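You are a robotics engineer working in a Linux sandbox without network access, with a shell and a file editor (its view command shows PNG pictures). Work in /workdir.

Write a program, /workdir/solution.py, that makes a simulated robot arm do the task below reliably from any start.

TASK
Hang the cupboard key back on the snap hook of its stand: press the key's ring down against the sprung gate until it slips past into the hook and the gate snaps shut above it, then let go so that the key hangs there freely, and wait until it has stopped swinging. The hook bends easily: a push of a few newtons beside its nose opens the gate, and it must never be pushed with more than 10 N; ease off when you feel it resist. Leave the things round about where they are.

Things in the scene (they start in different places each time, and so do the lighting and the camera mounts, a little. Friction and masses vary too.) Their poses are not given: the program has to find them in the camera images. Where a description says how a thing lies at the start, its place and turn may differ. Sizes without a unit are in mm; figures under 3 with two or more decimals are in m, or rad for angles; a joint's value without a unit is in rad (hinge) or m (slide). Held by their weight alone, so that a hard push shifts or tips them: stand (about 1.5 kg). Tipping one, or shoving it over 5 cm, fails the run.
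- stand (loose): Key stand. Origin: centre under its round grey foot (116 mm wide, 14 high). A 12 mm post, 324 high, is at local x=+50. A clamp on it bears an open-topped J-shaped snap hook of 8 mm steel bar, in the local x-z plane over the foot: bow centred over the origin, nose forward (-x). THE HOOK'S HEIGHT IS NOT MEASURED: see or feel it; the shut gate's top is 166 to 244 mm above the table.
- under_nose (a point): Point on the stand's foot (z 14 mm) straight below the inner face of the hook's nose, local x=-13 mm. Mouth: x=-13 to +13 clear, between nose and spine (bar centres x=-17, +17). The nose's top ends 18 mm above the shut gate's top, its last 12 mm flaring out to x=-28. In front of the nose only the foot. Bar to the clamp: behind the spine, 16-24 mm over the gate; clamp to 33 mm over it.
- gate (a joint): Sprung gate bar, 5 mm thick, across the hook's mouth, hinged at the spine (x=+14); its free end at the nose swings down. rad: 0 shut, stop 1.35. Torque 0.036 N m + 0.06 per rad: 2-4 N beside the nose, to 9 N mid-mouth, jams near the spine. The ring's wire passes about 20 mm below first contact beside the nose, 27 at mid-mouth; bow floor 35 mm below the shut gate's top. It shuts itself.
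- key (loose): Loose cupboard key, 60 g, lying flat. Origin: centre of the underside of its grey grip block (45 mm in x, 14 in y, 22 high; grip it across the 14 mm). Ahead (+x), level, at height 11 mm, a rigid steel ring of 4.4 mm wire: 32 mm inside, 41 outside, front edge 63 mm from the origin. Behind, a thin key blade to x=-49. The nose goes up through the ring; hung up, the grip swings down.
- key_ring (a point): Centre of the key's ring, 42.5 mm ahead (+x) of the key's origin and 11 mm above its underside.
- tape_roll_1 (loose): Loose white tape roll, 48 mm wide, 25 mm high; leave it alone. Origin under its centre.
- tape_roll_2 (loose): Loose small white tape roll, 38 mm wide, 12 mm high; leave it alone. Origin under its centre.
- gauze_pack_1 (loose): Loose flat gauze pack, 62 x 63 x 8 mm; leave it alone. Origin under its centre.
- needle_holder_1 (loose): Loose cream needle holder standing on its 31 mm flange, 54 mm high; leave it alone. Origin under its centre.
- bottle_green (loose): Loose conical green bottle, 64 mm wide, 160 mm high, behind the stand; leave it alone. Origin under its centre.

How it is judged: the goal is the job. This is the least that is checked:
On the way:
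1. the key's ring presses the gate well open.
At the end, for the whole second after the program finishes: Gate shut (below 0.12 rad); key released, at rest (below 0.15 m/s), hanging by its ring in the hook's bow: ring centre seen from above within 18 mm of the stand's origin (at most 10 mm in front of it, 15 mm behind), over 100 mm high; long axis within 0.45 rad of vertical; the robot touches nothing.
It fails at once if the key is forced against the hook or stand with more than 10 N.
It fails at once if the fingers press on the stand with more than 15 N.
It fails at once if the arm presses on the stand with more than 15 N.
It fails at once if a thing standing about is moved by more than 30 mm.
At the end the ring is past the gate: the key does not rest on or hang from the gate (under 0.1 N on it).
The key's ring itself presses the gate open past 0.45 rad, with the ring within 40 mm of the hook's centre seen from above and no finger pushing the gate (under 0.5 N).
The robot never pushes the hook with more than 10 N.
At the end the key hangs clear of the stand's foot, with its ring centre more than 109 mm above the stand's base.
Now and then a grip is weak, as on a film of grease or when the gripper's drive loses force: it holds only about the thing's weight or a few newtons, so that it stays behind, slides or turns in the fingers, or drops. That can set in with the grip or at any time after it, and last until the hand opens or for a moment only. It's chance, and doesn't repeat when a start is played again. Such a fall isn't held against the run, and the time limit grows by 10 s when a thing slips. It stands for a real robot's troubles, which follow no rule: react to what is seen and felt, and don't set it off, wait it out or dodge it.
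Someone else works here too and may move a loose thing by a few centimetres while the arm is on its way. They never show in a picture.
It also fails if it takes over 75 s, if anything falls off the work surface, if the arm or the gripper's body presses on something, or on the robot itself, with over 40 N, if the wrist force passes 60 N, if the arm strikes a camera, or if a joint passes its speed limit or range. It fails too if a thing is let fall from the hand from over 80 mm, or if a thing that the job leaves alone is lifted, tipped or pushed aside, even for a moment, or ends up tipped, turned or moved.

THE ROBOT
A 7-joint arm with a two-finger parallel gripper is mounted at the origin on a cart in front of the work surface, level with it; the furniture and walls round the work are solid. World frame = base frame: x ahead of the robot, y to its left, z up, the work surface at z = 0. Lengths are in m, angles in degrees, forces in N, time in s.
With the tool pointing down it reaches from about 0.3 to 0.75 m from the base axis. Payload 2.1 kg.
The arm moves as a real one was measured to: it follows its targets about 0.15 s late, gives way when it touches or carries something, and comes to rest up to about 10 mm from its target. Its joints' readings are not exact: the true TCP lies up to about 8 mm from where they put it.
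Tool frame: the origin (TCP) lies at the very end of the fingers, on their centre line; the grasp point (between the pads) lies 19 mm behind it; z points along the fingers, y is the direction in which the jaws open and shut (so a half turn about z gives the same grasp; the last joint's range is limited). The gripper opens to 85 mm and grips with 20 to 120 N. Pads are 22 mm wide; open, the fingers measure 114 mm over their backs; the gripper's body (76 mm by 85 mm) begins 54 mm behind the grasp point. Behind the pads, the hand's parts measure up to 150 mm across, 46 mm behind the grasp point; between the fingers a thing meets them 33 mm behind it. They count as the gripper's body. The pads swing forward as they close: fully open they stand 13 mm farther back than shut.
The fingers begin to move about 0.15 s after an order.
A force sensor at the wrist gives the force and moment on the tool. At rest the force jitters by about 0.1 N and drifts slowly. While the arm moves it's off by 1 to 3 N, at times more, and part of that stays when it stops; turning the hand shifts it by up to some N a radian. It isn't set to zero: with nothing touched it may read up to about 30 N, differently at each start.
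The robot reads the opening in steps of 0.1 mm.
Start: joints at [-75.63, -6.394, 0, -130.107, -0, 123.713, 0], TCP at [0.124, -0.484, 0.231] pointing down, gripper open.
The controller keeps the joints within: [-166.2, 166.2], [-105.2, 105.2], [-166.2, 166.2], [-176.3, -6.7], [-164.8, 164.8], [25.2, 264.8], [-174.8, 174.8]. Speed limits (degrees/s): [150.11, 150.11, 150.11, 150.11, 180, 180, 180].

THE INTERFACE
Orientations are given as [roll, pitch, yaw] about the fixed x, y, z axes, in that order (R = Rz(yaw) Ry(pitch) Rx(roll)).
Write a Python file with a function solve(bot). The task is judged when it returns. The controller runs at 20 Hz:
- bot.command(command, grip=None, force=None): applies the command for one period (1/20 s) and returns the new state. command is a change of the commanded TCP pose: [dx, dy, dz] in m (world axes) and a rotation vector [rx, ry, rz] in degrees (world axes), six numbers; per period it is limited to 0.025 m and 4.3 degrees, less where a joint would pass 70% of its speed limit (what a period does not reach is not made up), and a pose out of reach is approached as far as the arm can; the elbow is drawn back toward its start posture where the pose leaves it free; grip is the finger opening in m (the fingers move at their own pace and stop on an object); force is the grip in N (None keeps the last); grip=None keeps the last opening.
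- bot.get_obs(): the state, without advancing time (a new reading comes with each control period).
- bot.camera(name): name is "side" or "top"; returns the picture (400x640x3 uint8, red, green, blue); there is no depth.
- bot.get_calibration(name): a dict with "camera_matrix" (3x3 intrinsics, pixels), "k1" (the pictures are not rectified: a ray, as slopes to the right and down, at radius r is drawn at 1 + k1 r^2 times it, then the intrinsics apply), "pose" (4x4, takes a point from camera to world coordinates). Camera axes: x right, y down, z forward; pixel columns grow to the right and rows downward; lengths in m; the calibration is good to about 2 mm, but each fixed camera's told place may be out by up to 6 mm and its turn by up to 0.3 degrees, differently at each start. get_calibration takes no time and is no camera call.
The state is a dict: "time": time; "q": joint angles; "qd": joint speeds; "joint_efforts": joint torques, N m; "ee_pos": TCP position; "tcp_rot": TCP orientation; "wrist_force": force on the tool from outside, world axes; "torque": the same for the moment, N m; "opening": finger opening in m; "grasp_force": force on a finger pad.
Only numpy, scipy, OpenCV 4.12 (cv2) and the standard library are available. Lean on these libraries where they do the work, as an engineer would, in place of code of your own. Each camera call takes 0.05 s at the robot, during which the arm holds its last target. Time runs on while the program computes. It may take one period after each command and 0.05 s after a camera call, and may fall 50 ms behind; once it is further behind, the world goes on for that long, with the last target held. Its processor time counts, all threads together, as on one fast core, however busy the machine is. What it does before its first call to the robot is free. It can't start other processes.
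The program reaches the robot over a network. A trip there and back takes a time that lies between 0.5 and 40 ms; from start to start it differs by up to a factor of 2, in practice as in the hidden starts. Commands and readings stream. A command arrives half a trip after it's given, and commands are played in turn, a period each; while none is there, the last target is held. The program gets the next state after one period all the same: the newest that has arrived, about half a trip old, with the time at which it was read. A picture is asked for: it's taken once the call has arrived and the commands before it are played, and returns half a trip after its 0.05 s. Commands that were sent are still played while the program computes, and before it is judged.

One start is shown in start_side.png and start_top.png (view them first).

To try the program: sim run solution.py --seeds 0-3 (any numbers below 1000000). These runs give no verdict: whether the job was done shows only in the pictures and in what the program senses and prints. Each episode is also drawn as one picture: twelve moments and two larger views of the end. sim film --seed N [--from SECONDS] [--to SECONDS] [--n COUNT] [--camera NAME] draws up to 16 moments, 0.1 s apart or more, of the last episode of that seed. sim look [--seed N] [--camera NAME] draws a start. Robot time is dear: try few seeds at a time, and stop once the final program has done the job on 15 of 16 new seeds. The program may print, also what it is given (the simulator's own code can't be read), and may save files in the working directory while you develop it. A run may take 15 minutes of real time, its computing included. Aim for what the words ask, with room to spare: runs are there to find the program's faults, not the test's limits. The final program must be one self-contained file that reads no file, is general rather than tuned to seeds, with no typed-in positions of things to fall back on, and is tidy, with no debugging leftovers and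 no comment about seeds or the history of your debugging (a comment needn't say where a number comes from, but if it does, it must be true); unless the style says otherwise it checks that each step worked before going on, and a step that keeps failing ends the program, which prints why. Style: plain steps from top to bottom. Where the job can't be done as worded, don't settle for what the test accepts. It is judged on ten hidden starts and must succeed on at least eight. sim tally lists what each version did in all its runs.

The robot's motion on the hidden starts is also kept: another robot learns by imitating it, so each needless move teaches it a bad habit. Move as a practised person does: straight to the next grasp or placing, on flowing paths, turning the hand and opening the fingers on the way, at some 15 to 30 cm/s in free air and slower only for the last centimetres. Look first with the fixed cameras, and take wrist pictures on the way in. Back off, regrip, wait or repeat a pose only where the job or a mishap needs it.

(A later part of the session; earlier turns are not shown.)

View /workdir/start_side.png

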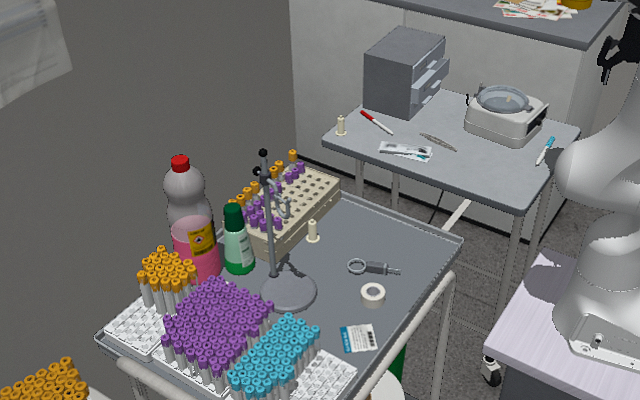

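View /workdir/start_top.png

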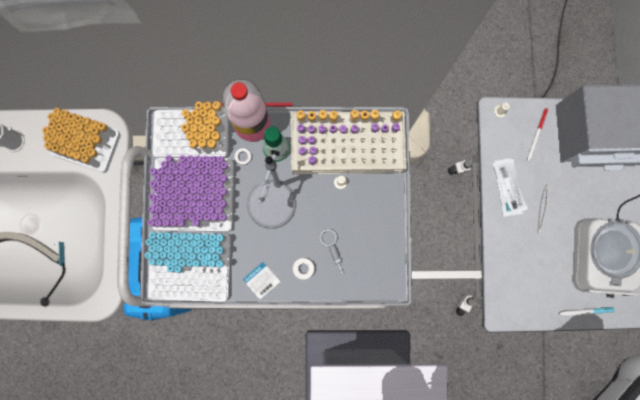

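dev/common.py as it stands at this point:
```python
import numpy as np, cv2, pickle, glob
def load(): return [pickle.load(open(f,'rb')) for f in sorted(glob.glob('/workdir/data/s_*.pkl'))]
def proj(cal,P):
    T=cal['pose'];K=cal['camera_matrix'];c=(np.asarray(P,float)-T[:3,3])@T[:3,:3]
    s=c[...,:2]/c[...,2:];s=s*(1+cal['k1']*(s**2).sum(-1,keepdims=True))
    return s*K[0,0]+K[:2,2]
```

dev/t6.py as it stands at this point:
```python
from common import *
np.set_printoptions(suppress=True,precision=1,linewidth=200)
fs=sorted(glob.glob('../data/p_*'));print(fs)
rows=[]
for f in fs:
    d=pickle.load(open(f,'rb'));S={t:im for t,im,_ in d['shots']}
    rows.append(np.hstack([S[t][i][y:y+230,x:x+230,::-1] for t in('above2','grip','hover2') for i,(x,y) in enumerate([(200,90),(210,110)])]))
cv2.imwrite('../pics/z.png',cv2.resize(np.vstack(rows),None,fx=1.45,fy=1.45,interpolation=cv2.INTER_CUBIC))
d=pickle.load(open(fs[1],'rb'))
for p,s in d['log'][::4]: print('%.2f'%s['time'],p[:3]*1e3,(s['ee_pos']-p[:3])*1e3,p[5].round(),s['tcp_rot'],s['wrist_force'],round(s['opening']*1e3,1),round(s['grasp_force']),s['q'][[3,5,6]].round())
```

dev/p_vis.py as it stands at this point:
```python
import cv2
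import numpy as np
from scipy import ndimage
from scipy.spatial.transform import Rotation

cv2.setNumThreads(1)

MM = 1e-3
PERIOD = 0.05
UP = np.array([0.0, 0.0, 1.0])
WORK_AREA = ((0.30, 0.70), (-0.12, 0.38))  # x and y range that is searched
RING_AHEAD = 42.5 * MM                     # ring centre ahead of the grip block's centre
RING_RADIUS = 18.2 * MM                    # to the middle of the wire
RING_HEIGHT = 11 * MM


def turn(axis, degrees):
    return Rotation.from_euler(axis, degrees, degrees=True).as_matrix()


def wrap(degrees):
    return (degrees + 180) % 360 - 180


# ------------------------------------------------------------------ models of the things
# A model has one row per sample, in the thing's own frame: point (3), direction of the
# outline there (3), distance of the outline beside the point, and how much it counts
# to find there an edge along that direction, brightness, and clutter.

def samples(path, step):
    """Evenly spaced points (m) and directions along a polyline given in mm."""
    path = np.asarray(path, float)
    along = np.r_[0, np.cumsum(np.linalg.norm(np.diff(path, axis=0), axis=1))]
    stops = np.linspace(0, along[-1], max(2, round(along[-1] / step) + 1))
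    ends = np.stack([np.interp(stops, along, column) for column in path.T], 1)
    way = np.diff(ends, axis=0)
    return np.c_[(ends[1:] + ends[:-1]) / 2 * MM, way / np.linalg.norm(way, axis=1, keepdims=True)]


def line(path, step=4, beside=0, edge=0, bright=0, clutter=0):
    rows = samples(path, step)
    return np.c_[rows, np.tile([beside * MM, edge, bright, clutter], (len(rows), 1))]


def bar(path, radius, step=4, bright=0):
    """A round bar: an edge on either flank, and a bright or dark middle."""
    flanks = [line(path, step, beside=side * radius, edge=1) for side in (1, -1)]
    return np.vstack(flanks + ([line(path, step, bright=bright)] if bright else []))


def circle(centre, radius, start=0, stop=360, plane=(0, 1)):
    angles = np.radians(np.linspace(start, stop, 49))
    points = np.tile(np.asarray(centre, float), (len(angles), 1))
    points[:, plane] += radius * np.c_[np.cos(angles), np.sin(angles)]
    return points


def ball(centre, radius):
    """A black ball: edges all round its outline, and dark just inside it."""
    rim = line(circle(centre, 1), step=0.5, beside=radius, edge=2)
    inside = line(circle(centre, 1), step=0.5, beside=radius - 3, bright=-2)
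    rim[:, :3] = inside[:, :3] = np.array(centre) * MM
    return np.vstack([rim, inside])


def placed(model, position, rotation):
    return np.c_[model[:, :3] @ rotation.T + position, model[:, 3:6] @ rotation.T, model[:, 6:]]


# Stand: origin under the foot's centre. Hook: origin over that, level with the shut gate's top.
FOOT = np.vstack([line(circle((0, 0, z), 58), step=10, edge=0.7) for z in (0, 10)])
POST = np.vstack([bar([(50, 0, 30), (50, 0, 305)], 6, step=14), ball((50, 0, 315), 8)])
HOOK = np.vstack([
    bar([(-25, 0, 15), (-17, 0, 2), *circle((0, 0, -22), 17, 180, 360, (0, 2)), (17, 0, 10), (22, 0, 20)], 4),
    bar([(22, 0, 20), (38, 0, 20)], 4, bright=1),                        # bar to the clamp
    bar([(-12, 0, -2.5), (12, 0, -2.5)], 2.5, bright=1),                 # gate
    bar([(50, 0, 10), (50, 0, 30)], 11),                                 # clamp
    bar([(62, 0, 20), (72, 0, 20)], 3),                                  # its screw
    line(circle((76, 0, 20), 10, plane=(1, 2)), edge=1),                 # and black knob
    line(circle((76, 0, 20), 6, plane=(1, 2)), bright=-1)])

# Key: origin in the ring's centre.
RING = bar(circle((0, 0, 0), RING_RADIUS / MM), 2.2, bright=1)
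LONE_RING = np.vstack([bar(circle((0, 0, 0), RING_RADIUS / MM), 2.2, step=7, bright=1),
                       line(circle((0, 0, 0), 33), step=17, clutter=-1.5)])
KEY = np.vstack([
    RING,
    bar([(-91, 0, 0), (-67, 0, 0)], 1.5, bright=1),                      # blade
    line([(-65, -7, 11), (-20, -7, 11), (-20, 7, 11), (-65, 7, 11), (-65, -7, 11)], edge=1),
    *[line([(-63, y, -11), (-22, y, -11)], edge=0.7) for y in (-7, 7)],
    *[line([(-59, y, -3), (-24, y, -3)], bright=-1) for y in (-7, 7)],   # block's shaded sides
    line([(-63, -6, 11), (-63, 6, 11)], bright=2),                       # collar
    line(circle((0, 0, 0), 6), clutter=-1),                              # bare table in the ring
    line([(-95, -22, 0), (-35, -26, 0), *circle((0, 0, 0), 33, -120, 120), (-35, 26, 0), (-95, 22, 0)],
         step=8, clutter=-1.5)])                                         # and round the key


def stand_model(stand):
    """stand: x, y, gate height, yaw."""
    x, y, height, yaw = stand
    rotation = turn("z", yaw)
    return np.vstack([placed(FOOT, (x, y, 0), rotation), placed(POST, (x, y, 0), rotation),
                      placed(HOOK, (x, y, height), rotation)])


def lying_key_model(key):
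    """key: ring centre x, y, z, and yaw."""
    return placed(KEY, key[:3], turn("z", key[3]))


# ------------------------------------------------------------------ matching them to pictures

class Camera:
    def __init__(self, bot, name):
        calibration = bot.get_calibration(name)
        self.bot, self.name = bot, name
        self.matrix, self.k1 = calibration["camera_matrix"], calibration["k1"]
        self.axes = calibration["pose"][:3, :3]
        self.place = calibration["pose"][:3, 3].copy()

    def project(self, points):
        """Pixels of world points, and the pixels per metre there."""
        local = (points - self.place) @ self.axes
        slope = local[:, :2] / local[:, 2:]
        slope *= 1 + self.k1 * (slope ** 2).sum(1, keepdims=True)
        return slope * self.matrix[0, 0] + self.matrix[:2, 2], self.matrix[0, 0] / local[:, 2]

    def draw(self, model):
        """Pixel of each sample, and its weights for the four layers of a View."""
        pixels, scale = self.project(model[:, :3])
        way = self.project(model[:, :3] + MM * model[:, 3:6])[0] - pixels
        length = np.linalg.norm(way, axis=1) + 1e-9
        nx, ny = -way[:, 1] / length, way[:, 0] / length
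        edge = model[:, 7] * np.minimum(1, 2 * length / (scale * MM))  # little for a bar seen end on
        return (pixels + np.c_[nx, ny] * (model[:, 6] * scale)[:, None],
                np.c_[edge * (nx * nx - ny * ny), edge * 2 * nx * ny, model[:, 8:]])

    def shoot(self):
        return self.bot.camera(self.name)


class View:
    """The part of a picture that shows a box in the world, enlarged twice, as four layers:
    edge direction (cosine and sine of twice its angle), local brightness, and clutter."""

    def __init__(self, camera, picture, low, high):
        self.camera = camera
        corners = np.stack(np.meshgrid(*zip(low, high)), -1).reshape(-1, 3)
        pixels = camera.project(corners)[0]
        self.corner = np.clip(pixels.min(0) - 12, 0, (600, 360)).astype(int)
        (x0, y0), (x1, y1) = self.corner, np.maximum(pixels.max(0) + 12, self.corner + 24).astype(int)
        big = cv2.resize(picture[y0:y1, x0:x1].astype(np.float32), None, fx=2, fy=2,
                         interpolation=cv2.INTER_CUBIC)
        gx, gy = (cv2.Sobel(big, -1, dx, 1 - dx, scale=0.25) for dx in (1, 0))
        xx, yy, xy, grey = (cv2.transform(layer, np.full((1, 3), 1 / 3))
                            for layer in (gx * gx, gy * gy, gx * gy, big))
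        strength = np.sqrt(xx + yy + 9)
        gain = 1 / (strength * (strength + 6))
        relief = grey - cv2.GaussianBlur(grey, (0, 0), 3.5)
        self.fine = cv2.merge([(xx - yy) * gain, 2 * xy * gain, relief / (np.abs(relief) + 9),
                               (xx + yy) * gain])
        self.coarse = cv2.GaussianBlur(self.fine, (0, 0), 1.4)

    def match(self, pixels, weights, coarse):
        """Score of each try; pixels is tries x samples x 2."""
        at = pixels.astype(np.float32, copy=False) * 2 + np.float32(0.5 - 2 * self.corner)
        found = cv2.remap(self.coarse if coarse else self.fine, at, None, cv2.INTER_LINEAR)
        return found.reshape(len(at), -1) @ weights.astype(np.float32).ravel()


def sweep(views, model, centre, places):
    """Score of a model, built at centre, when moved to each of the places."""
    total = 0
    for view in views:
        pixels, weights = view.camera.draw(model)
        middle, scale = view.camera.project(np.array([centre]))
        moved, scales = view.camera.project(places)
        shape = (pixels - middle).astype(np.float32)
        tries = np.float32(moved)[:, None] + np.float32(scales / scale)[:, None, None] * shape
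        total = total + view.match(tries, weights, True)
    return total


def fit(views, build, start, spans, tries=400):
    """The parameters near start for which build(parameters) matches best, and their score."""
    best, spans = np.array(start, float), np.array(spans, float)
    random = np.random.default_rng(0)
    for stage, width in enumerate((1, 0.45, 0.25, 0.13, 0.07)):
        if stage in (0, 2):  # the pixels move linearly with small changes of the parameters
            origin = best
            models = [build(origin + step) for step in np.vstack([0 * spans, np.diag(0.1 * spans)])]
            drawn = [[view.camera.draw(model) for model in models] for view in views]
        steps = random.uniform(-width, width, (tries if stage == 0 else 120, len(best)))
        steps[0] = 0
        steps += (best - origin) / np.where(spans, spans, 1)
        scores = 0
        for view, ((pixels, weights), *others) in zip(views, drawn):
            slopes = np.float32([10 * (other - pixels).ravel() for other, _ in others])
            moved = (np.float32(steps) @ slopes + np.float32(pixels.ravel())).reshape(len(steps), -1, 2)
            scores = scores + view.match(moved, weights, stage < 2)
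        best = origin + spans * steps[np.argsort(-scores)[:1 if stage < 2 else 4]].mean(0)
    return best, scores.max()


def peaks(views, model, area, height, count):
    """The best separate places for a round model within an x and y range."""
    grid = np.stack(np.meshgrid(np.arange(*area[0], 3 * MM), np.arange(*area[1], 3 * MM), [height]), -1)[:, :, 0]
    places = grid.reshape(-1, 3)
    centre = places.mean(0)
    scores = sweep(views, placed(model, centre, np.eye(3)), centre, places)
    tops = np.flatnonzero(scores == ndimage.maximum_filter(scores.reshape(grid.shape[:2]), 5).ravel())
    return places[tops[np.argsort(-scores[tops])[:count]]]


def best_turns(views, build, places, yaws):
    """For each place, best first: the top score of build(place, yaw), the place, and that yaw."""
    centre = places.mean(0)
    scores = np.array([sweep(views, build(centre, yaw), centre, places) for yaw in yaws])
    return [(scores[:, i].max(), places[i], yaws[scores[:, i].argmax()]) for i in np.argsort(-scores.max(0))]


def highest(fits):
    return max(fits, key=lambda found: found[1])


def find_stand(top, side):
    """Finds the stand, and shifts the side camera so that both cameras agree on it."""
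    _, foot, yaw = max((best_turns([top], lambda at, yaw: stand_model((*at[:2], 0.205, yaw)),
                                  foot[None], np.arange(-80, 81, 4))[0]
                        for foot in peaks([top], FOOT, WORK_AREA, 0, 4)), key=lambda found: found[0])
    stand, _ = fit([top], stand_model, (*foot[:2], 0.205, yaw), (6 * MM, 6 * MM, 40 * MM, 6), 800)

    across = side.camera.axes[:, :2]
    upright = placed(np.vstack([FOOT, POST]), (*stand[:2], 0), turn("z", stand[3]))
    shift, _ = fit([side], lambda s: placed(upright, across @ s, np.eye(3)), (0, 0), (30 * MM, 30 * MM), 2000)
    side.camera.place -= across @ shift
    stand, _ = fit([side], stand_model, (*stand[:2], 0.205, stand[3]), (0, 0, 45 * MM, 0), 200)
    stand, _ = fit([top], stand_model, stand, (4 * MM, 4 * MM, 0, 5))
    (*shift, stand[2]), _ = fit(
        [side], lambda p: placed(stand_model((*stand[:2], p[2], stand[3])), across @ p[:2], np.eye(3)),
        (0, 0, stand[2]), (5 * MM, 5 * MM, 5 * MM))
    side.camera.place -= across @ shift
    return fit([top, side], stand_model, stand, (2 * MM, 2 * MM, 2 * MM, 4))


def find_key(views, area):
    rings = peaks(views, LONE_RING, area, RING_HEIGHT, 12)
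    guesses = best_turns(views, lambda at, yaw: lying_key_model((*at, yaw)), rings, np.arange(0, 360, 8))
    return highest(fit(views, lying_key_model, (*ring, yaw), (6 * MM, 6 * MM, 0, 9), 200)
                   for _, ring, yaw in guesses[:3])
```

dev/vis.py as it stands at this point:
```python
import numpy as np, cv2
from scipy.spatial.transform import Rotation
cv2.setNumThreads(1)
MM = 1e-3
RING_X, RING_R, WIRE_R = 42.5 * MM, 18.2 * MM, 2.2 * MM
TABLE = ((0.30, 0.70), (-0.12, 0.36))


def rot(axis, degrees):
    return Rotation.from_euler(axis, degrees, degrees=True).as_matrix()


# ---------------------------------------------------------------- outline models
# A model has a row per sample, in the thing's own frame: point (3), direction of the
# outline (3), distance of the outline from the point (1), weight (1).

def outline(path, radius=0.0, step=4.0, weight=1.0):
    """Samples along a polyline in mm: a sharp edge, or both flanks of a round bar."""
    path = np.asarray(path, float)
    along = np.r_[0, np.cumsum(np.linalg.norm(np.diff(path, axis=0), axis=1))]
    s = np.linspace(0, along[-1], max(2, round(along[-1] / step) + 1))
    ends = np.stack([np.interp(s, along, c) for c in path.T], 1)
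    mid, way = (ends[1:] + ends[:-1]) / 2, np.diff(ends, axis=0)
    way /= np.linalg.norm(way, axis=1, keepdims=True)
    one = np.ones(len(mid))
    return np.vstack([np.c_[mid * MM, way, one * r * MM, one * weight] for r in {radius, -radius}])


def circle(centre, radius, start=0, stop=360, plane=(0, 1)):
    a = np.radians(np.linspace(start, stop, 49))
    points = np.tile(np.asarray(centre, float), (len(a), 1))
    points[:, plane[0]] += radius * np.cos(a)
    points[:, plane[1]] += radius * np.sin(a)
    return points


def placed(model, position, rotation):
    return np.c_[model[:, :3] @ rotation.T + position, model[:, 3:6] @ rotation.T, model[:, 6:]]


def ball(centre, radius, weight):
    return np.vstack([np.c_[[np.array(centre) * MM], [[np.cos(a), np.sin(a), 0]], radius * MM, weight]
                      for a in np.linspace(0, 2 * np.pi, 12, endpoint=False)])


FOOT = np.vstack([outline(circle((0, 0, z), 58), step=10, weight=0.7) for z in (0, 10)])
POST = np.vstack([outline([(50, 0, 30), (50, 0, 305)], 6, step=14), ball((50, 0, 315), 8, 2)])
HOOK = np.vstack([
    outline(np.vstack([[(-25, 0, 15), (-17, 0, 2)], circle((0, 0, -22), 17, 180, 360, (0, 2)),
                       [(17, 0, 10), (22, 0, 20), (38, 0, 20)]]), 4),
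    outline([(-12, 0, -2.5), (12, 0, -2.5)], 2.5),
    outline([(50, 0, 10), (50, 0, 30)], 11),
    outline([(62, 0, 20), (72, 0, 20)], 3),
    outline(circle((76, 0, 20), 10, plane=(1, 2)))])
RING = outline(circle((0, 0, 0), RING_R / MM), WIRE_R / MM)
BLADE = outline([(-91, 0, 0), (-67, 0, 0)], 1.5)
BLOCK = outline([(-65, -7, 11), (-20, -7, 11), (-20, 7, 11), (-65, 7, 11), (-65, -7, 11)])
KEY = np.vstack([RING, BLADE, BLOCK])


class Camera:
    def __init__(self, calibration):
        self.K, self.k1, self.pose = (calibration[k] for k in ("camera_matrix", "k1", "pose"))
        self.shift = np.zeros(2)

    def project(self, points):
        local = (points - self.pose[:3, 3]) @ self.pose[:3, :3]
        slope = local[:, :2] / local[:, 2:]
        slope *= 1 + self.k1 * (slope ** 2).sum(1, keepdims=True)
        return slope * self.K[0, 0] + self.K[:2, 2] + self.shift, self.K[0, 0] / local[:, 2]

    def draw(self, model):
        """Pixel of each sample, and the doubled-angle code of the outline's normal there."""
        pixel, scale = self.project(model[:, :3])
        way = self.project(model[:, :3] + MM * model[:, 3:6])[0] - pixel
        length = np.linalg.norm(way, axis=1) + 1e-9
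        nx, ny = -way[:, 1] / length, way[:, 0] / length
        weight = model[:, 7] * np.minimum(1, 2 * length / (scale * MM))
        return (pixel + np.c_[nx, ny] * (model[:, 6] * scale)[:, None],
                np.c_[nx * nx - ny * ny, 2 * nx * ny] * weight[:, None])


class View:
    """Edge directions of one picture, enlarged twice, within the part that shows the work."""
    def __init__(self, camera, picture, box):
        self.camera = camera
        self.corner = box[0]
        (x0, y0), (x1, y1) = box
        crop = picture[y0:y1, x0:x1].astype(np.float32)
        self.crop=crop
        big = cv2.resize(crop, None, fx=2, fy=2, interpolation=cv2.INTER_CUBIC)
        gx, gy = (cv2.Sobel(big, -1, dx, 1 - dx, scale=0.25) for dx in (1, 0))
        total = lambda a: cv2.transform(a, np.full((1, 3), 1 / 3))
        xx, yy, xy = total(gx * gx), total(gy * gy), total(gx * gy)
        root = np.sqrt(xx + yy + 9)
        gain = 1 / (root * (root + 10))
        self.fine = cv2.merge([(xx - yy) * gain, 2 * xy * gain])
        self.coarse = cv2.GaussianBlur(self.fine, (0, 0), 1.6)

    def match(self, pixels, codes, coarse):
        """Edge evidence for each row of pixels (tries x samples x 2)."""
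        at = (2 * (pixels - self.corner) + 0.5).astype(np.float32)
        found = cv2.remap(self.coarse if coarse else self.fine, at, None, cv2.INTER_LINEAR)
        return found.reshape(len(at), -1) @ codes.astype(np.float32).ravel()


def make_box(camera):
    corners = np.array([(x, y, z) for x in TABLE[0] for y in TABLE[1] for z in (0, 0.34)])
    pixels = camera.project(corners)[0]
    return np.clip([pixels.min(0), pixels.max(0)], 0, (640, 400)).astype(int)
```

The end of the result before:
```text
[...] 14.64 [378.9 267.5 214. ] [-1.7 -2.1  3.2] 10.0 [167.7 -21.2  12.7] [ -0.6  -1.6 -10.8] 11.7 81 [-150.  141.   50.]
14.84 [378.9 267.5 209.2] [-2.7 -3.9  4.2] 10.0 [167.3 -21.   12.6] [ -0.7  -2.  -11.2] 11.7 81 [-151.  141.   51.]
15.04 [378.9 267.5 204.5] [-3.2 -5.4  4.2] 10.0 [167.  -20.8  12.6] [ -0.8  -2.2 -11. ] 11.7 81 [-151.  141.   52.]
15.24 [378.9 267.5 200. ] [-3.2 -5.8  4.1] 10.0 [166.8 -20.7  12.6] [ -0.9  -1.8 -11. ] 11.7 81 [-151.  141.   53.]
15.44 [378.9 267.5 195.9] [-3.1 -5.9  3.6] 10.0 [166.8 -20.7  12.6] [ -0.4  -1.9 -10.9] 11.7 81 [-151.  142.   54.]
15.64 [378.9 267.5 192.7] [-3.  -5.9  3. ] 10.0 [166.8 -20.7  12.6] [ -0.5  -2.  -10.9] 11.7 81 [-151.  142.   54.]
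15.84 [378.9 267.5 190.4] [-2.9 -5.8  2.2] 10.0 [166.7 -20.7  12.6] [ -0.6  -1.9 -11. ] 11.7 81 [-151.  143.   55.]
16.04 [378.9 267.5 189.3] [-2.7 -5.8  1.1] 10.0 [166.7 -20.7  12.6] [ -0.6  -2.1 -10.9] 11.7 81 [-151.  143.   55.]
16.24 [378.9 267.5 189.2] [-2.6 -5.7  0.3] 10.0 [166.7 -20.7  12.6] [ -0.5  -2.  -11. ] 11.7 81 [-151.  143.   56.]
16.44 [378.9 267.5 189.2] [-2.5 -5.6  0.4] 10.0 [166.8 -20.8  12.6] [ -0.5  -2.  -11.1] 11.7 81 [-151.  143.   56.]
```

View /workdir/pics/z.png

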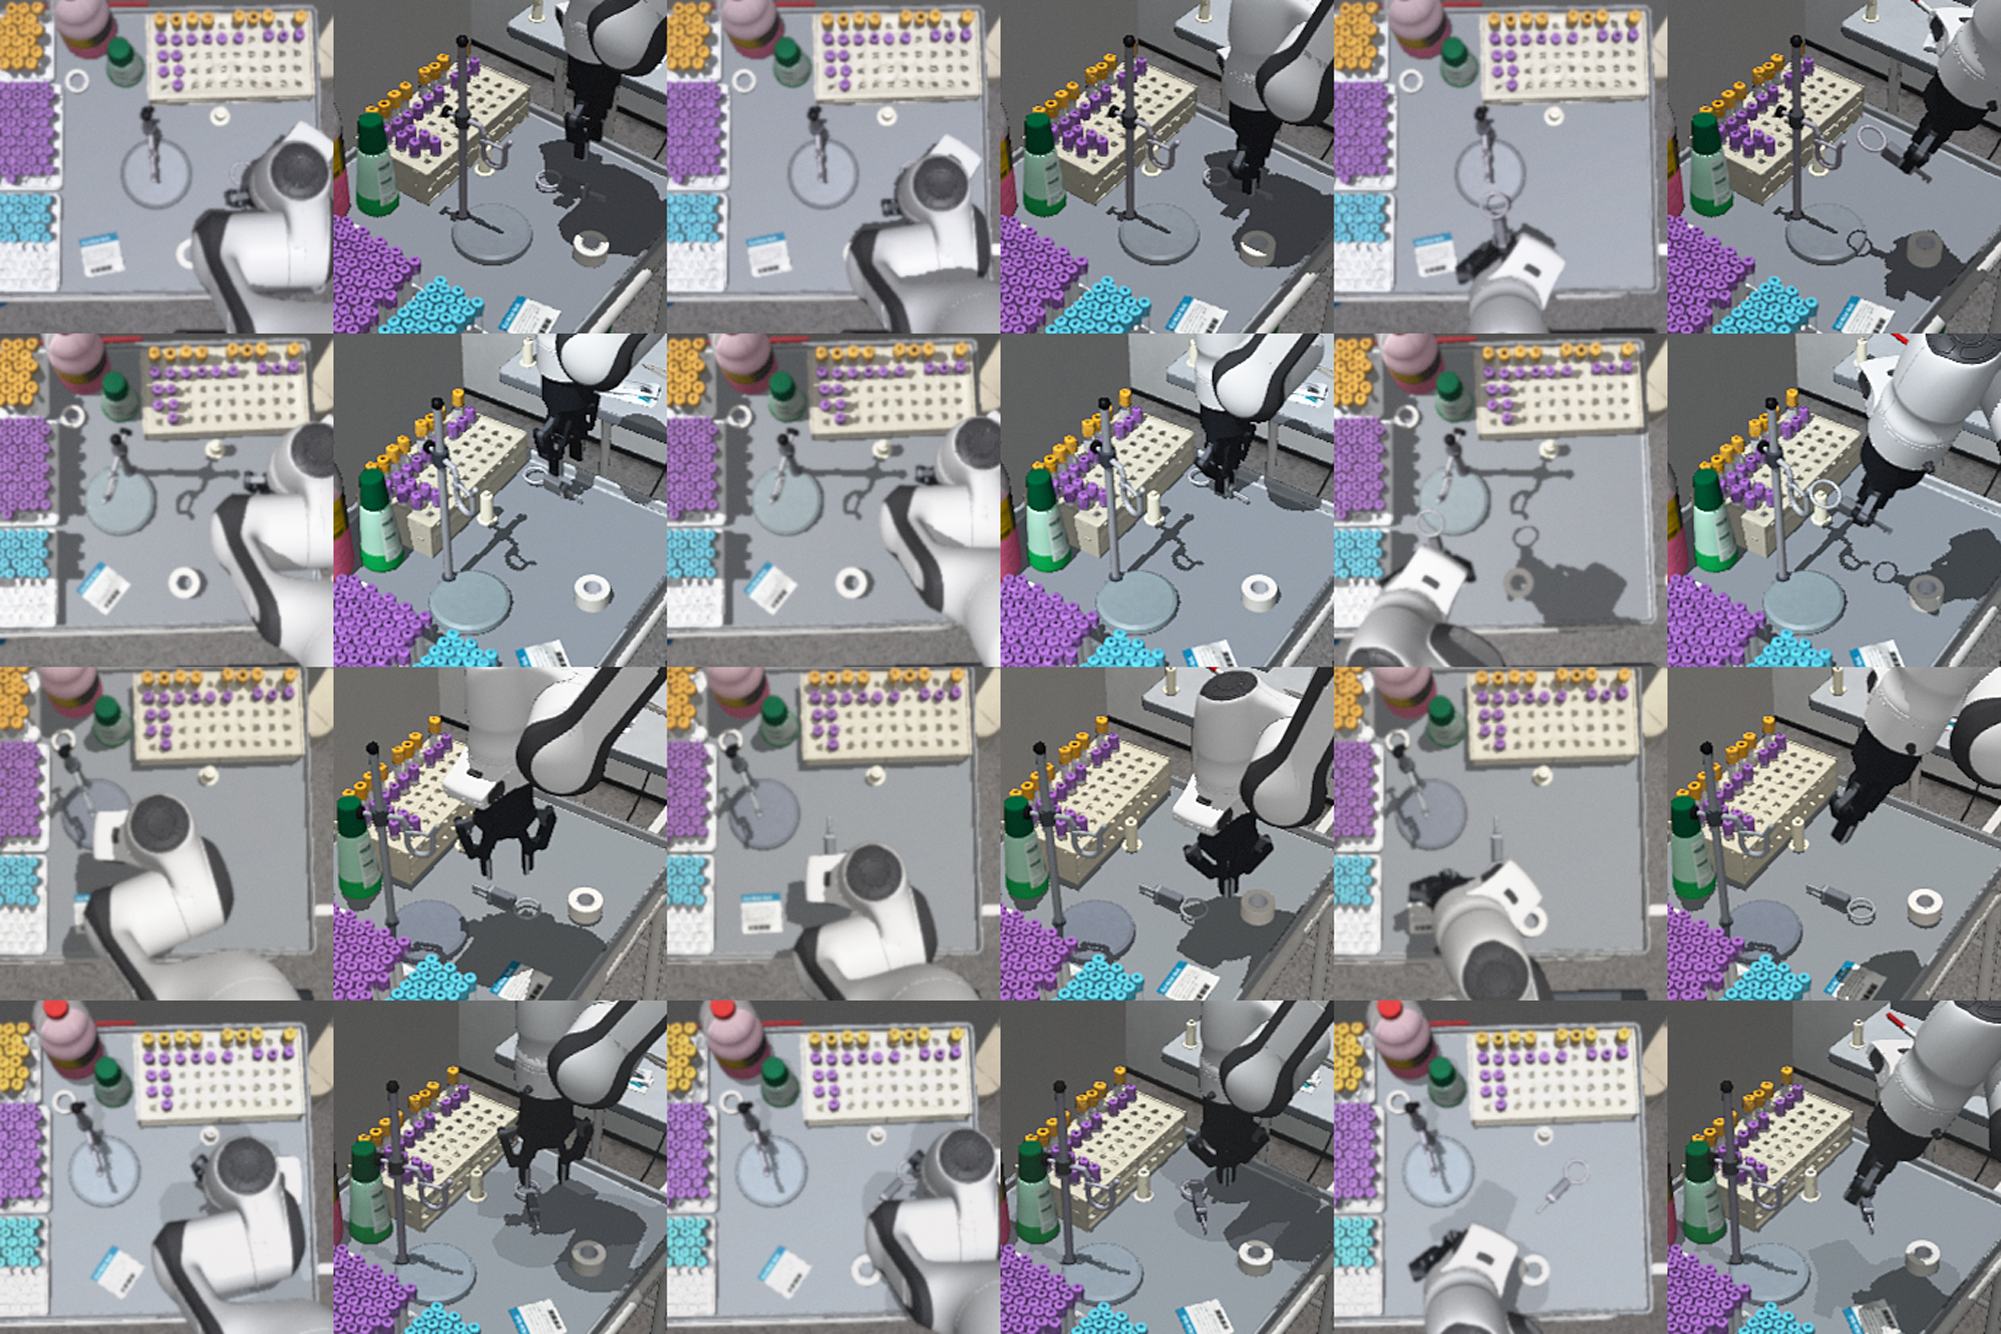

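```bash
cd /workdir/dev; cat > t7.py <<'E'
from common import *
import time
src=open('p_vis.py').read()
np.set_printoptions(suppress=True,precision=1,linewidth=200)
D=[pickle.load(open(f,'rb')) for f in sorted(glob.glob('../data/p_*'))]
def cams(g,d):
    out=[]
    for c in d['C']:
        o=g['Camera'].__new__(g['Camera']);o.matrix,o.k1,o.axes,o.place=c;out.append(o)
    return out
def ev(name,reps,show=False):
    s=src
    for a,b in reps:
        assert a in s,a; s=s.replace(a,b)
    g={};exec(s,g);print(name);T=[]
    for d in D:
        C=cams(g,d);key=d['key'];im=d['shots'][2][1]
        v=[g['View'](C[1],im[1],key[:3]-[.15,.15,0],key[:3]+[.15,.15,0])]
        pk=g['peaks'](v,g['LONE_RING'],np.c_[key[:2]-.06,key[:2]+.06],.011,20)
        gs=g['best_turns'](v,lambda at,yaw:g['lying_key_model']((*at,yaw)),pk,key[3]+np.arange(-24,25,6))
        f=sorted([g['fit'](v,g['lying_key_model'],(*p,y),(.005,.005,0,6),200) for _,p,y in gs[:6]],key=lambda x:-x[1])
        o=[x for x in f if np.linalg.norm(x[0][:2]-f[0][0][:2])>.012]
        print('  ',(f[0][0]-key)*[1e3,1e3,0,1],round(f[0][1]),round(o[0][1]) if o else None)
        p=C[1].project(key[None,:3])[0][0].round().astype(int)-45
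        t=cv2.resize(im[1][p[1]:p[1]+90,p[0]:p[0]+90,::-1],None,fx=5,fy=5,interpolation=cv2.INTER_CUBIC)
        t2=t.copy();m=g['lying_key_model'](f[0][0])
        for u in C[1].draw(m[m[:,7]>0])[0]: cv2.circle(t,tuple(((u-p+.5)*5-.5).round().astype(int).tolist()),1,(0,0,255),-1)
        T.append(np.vstack([t2,t]))
    if show: cv2.imwrite('../pics/z.png',np.hstack(T))
lg=[("picture[y0:y1, x0:x1].astype(np.float32)","170*np.log(picture[y0:y1, x0:x1]+np.float32(20))")]
cl=[("clutter=-1.5)])   ","clutter=-0.7)])   "),("step=17, clutter=-1.5","step=17, clutter=-0.6")]
if __name__=='__main__':
  ev('base',[]);ev('log',lg);ev('cl',cl);ev('log cl',lg+cl,True)
E
OMP_NUM_THREADS=1 python3 t7.py
cat > t8.py <<'E'
from common import *
np.set_printoptions(suppress=True,precision=3,linewidth=200)
DH=[(0,.333,0),(0,0,-90),(0,.316,90),(.0825,0,90),(-.0825,.384,-90),(0,0,90),(.088,0,90)]
def fk(q):
    T=np.eye(4);o=[]
    for (a,d,al),t in zip(DH,np.radians(q)):
        al=np.radians(al);c,s,ca,sa=np.cos(t),np.sin(t),np.cos(al),np.sin(al)
        T=T@np.array([[c,-s,0,a],[s*ca,c*ca,-sa,-d*sa],[s*sa,c*sa,ca,d*ca],[0,0,0,1]]);o.append(T)
    return o
def wrist(o7,z):
    W=o7-.088*np.r_[o7[:2]/np.hypot(*o7[:2]),0]
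    for _ in range(4):
        r=np.hypot(*W[:2]);d=np.hypot(r,W[2]-.333)
        e=np.arctan2(W[2]-.333,r)-np.arccos((d*d+.3928**2-.3266**2)/(2*d*.3928))+np.arctan2(.0825,.384)*SG
        f=np.r_[W[:2]/r*np.cos(e),np.sin(e)];u=f-(f@z)*z;u/=np.linalg.norm(u);W=o7-.088*u
    return W,f,np.cross(u,z)
if __name__=='__main__':
  for f in sorted(glob.glob('../data/p_*'))[:3]:
    d=pickle.load(open(f,'rb'))
    for t,_,s in d['shots'][::2]:
        F=fk(s['q']);SG=1
        print(t,s['q'].round(),(s['ee_pos']-F[6][:3,3])@F[6][:3,:3],'W',F[4][:3,3],F[4][:3,2],F[4][:3,1],wrist(F[6][:3,3],F[6][:3,2]))
    from scipy.spatial.transform import Rotation as Ro
    print(F[6][:3,:3].T@Ro.from_euler('xyz',s['tcp_rot'],degrees=True).as_matrix())
    print([ (round(s['time'],2),(s['ee_pos']-d['key'][:3]).round(3)) for p,s in d['log'][39:50:4]])
E
python3 t8.py
```

View /workdir/pics/z.png

```text
base
   [-13.2  21.9   0.   -1.7] 41 23
   [16.2 -7.7  0.  -3.2] 48 9
   [ 1.1 -1.3  0.   4.3] 40 39
   [ 0.7 -0.2  0.   0.6] 35 10
log
   [-12.6  21.8   0.    3.1] 43 20
   [15.9 -7.8  0.  -3.6] 47 10
   [ 1.  -1.3  0.   4.2] 43 35
   [ 0.6 -0.1  0.   0.5] 39 8
cl
   [-12.8  21.9   0.    3.2] 49 31
   [16.3 -7.6  0.  -2.7] 61 25
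   [-57.2 -57.8   0.  -13. ] 46 45
   [ 0.9 -0.2  0.   0.7] 42 24
log cl
   [-12.7  21.8   0.    3.1] 55 31
   [15.8 -7.7  0.  -3.6] 61 30
   [ 1.  -1.2  0.   4.2] 49 42
   [ 0.6 -0.1  0.   0.5] 48 25
start [ -76.   -6.   -0. -130.    0.  124.    0.] [ 0.   -0.    0.28] W [ 0.102 -0.399  0.512] [ 0.206 -0.806 -0.555] [0.969 0.248 0.   ] (array([ 0.102, -0.399,  0.512]), array([ 0.245, -0.956, -0.165]), array([0.969, 0.248, 0.   ]))
above2 [ -14.    3.   16. -147.   -1.  149.   -5.] [ 0.   -0.    0.28] W [0.364 0.015 0.354] [ 0.502  0.035 -0.864] [-0.056  0.998  0.008] (array([0.364, 0.016, 0.354]), array([ 0.813,  0.037, -0.581]), array([-0.039,  0.999,  0.008]))
grip [  -2.   12.    7. -148.   -5.  159.    1.] [ 0.   -0.    0.28] W [0.355 0.03  0.294] [ 0.344  0.052 -0.937] [-0.158  0.987 -0.004] (array([0.355, 0.035, 0.294]), array([ 0.698,  0.068, -0.713]), array([-0.102,  0.995, -0.005]))
hover2 [   9.  -31.   23. -168.    3.  160.   18.] [-0.   -0.    0.28] W [0.198 0.127 0.412] [ 0.645  0.184 -0.742] [-0.442  0.882 -0.165] (array([0.205, 0.116, 0.414]), array([ 0.793,  0.444, -0.418]), array([-0.562,  0.797, -0.22 ]))
low [   9.  -29.   27. -173.    3.  167.   22.] [-0.   -0.    0.28] W [0.173 0.122 0.375] [ 0.56   0.138 -0.817] [-0.493  0.848 -0.194] (array([0.182, 0.11 , 0.378]), array([ 0.729,  0.433, -0.53 ]), array([-0.623,  0.74 , -0.254]))
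[[ 1. -0. -0.]
 [ 0.  1. -0.]
 [ 0.  0.  1.]]
[(2.72, array([-0.168, -0.174,  0.182])), (2.92, array([-0.145, -0.136,  0.171])), (3.12, array([-0.124, -0.103,  0.156]))]
start [ -76.   -6.    0. -130.    0.  124.   -0.] [ 0.   -0.    0.28] W [ 0.102 -0.399  0.512] [ 0.206 -0.806 -0.555] [0.969 0.248 0.   ] (array([ 0.102, -0.399,  0.512]), array([ 0.245, -0.956, -0.165]), array([0.969, 0.248, 0.   ]))
above2 [ -17.   11.   15. -135.   -5.  145.    8.] [-0.   -0.    0.28] W [ 0.422 -0.014  0.353] [ 0.555  0.025 -0.832] [-0.035  0.999  0.007] (array([ 0.422, -0.009,  0.354]), array([ 0.847, -0.018, -0.532]), array([0.025, 1.   , 0.006]))
grip [  -8.   21.    6. -131.   -5.  152.    8.] [-0.   -0.    0.28] W [ 0.44  -0.02   0.294] [ 0.46   0.01  -0.888] [-0.031  0.999 -0.005] (array([ 0.44 , -0.014,  0.294]), array([ 0.782, -0.026, -0.622]), array([ 0.028,  1.   , -0.006]))
hover2 [  16.  -19.   24. -149.  -21.  143.   44.] [-0.   -0.    0.28] W [0.244 0.216 0.47 ] [ 0.649  0.401 -0.647] [-0.735  0.551 -0.395] (array([0.241, 0.219, 0.468]), array([ 0.708,  0.643, -0.293]), array([-0.703,  0.597, -0.387]))
low [  28.  -16.   15. -151.  -30.  143.   56.] [-0.   -0.    0.28] W [0.232 0.223 0.443] [ 0.552  0.434 -0.712] [-0.829  0.376 -0.414] (array([0.222, 0.229, 0.438]), array([ 0.645,  0.663, -0.379]), array([-0.76 ,  0.507, -0.406]))
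[[ 1. -0. -0.]
 [ 0.  1. -0.]
 [ 0.  0.  1.]]
[(2.67, array([-0.185, -0.151,  0.183])), (2.88, array([-0.157, -0.114,  0.169])), (3.08, array([-0.13 , -0.08 ,  0.155]))]
start [ -76.   -6.    0. -130.    0.  124.    0.] [ 0.   -0.    0.28] W [ 0.102 -0.399  0.512] [ 0.206 -0.806 -0.555] [0.969 0.248 0.   ] (array([ 0.102, -0.399,  0.512]), array([ 0.245, -0.956, -0.165]), array([0.969, 0.248, 0.   ]))
above2 [   8.    9.   12. -139.   -3.  146. -109.] [0.   0.   0.28] W [0.382 0.136 0.353] [ 0.497  0.207 -0.843] [-0.373  0.928  0.007] (array([0.381, 0.139, 0.353]), array([ 0.786,  0.288, -0.548]), array([-0.34 ,  0.941,  0.007]))
grip [  11.   10.    4. -151.   -3.  160. -114.] [0.   0.   0.28] W [0.325 0.087 0.294] [ 0.311  0.095 -0.946] [-0.298  0.955 -0.002] (array([0.325, 0.09 , 0.294]), array([ 0.66 ,  0.183, -0.729]), array([-0.269,  0.963, -0.002]))
hover2 [  14.  -21.   18. -157.   15.  159.   25.] [-0.   -0.    0.28] W [0.246 0.158 0.432] [ 0.626  0.276 -0.729] [-0.334  0.94   0.069] (array([0.253, 0.143, 0.431]), array([ 0.801,  0.452, -0.393]), array([-0.493,  0.87 , -0.003]))
low [  23.  -19.    8. -164.    7.  167.   31.] [-0.   -0.    0.28] W [0.224 0.14  0.393] [ 0.514  0.266 -0.816] [-0.428  0.903  0.025] (array([0.228, 0.132, 0.393]), array([ 0.746,  0.432, -0.508]), array([-0.507,  0.862, -0.012]))
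[[ 1. -0. -0.]
 [ 0.  1. -0.]
 [ 0.  0.  1.]]
[(2.69, array([-0.084, -0.208,  0.184])), (2.89, array([-0.059, -0.157,  0.171])), (3.09, array([-0.036, -0.112,  0.157]))]
```

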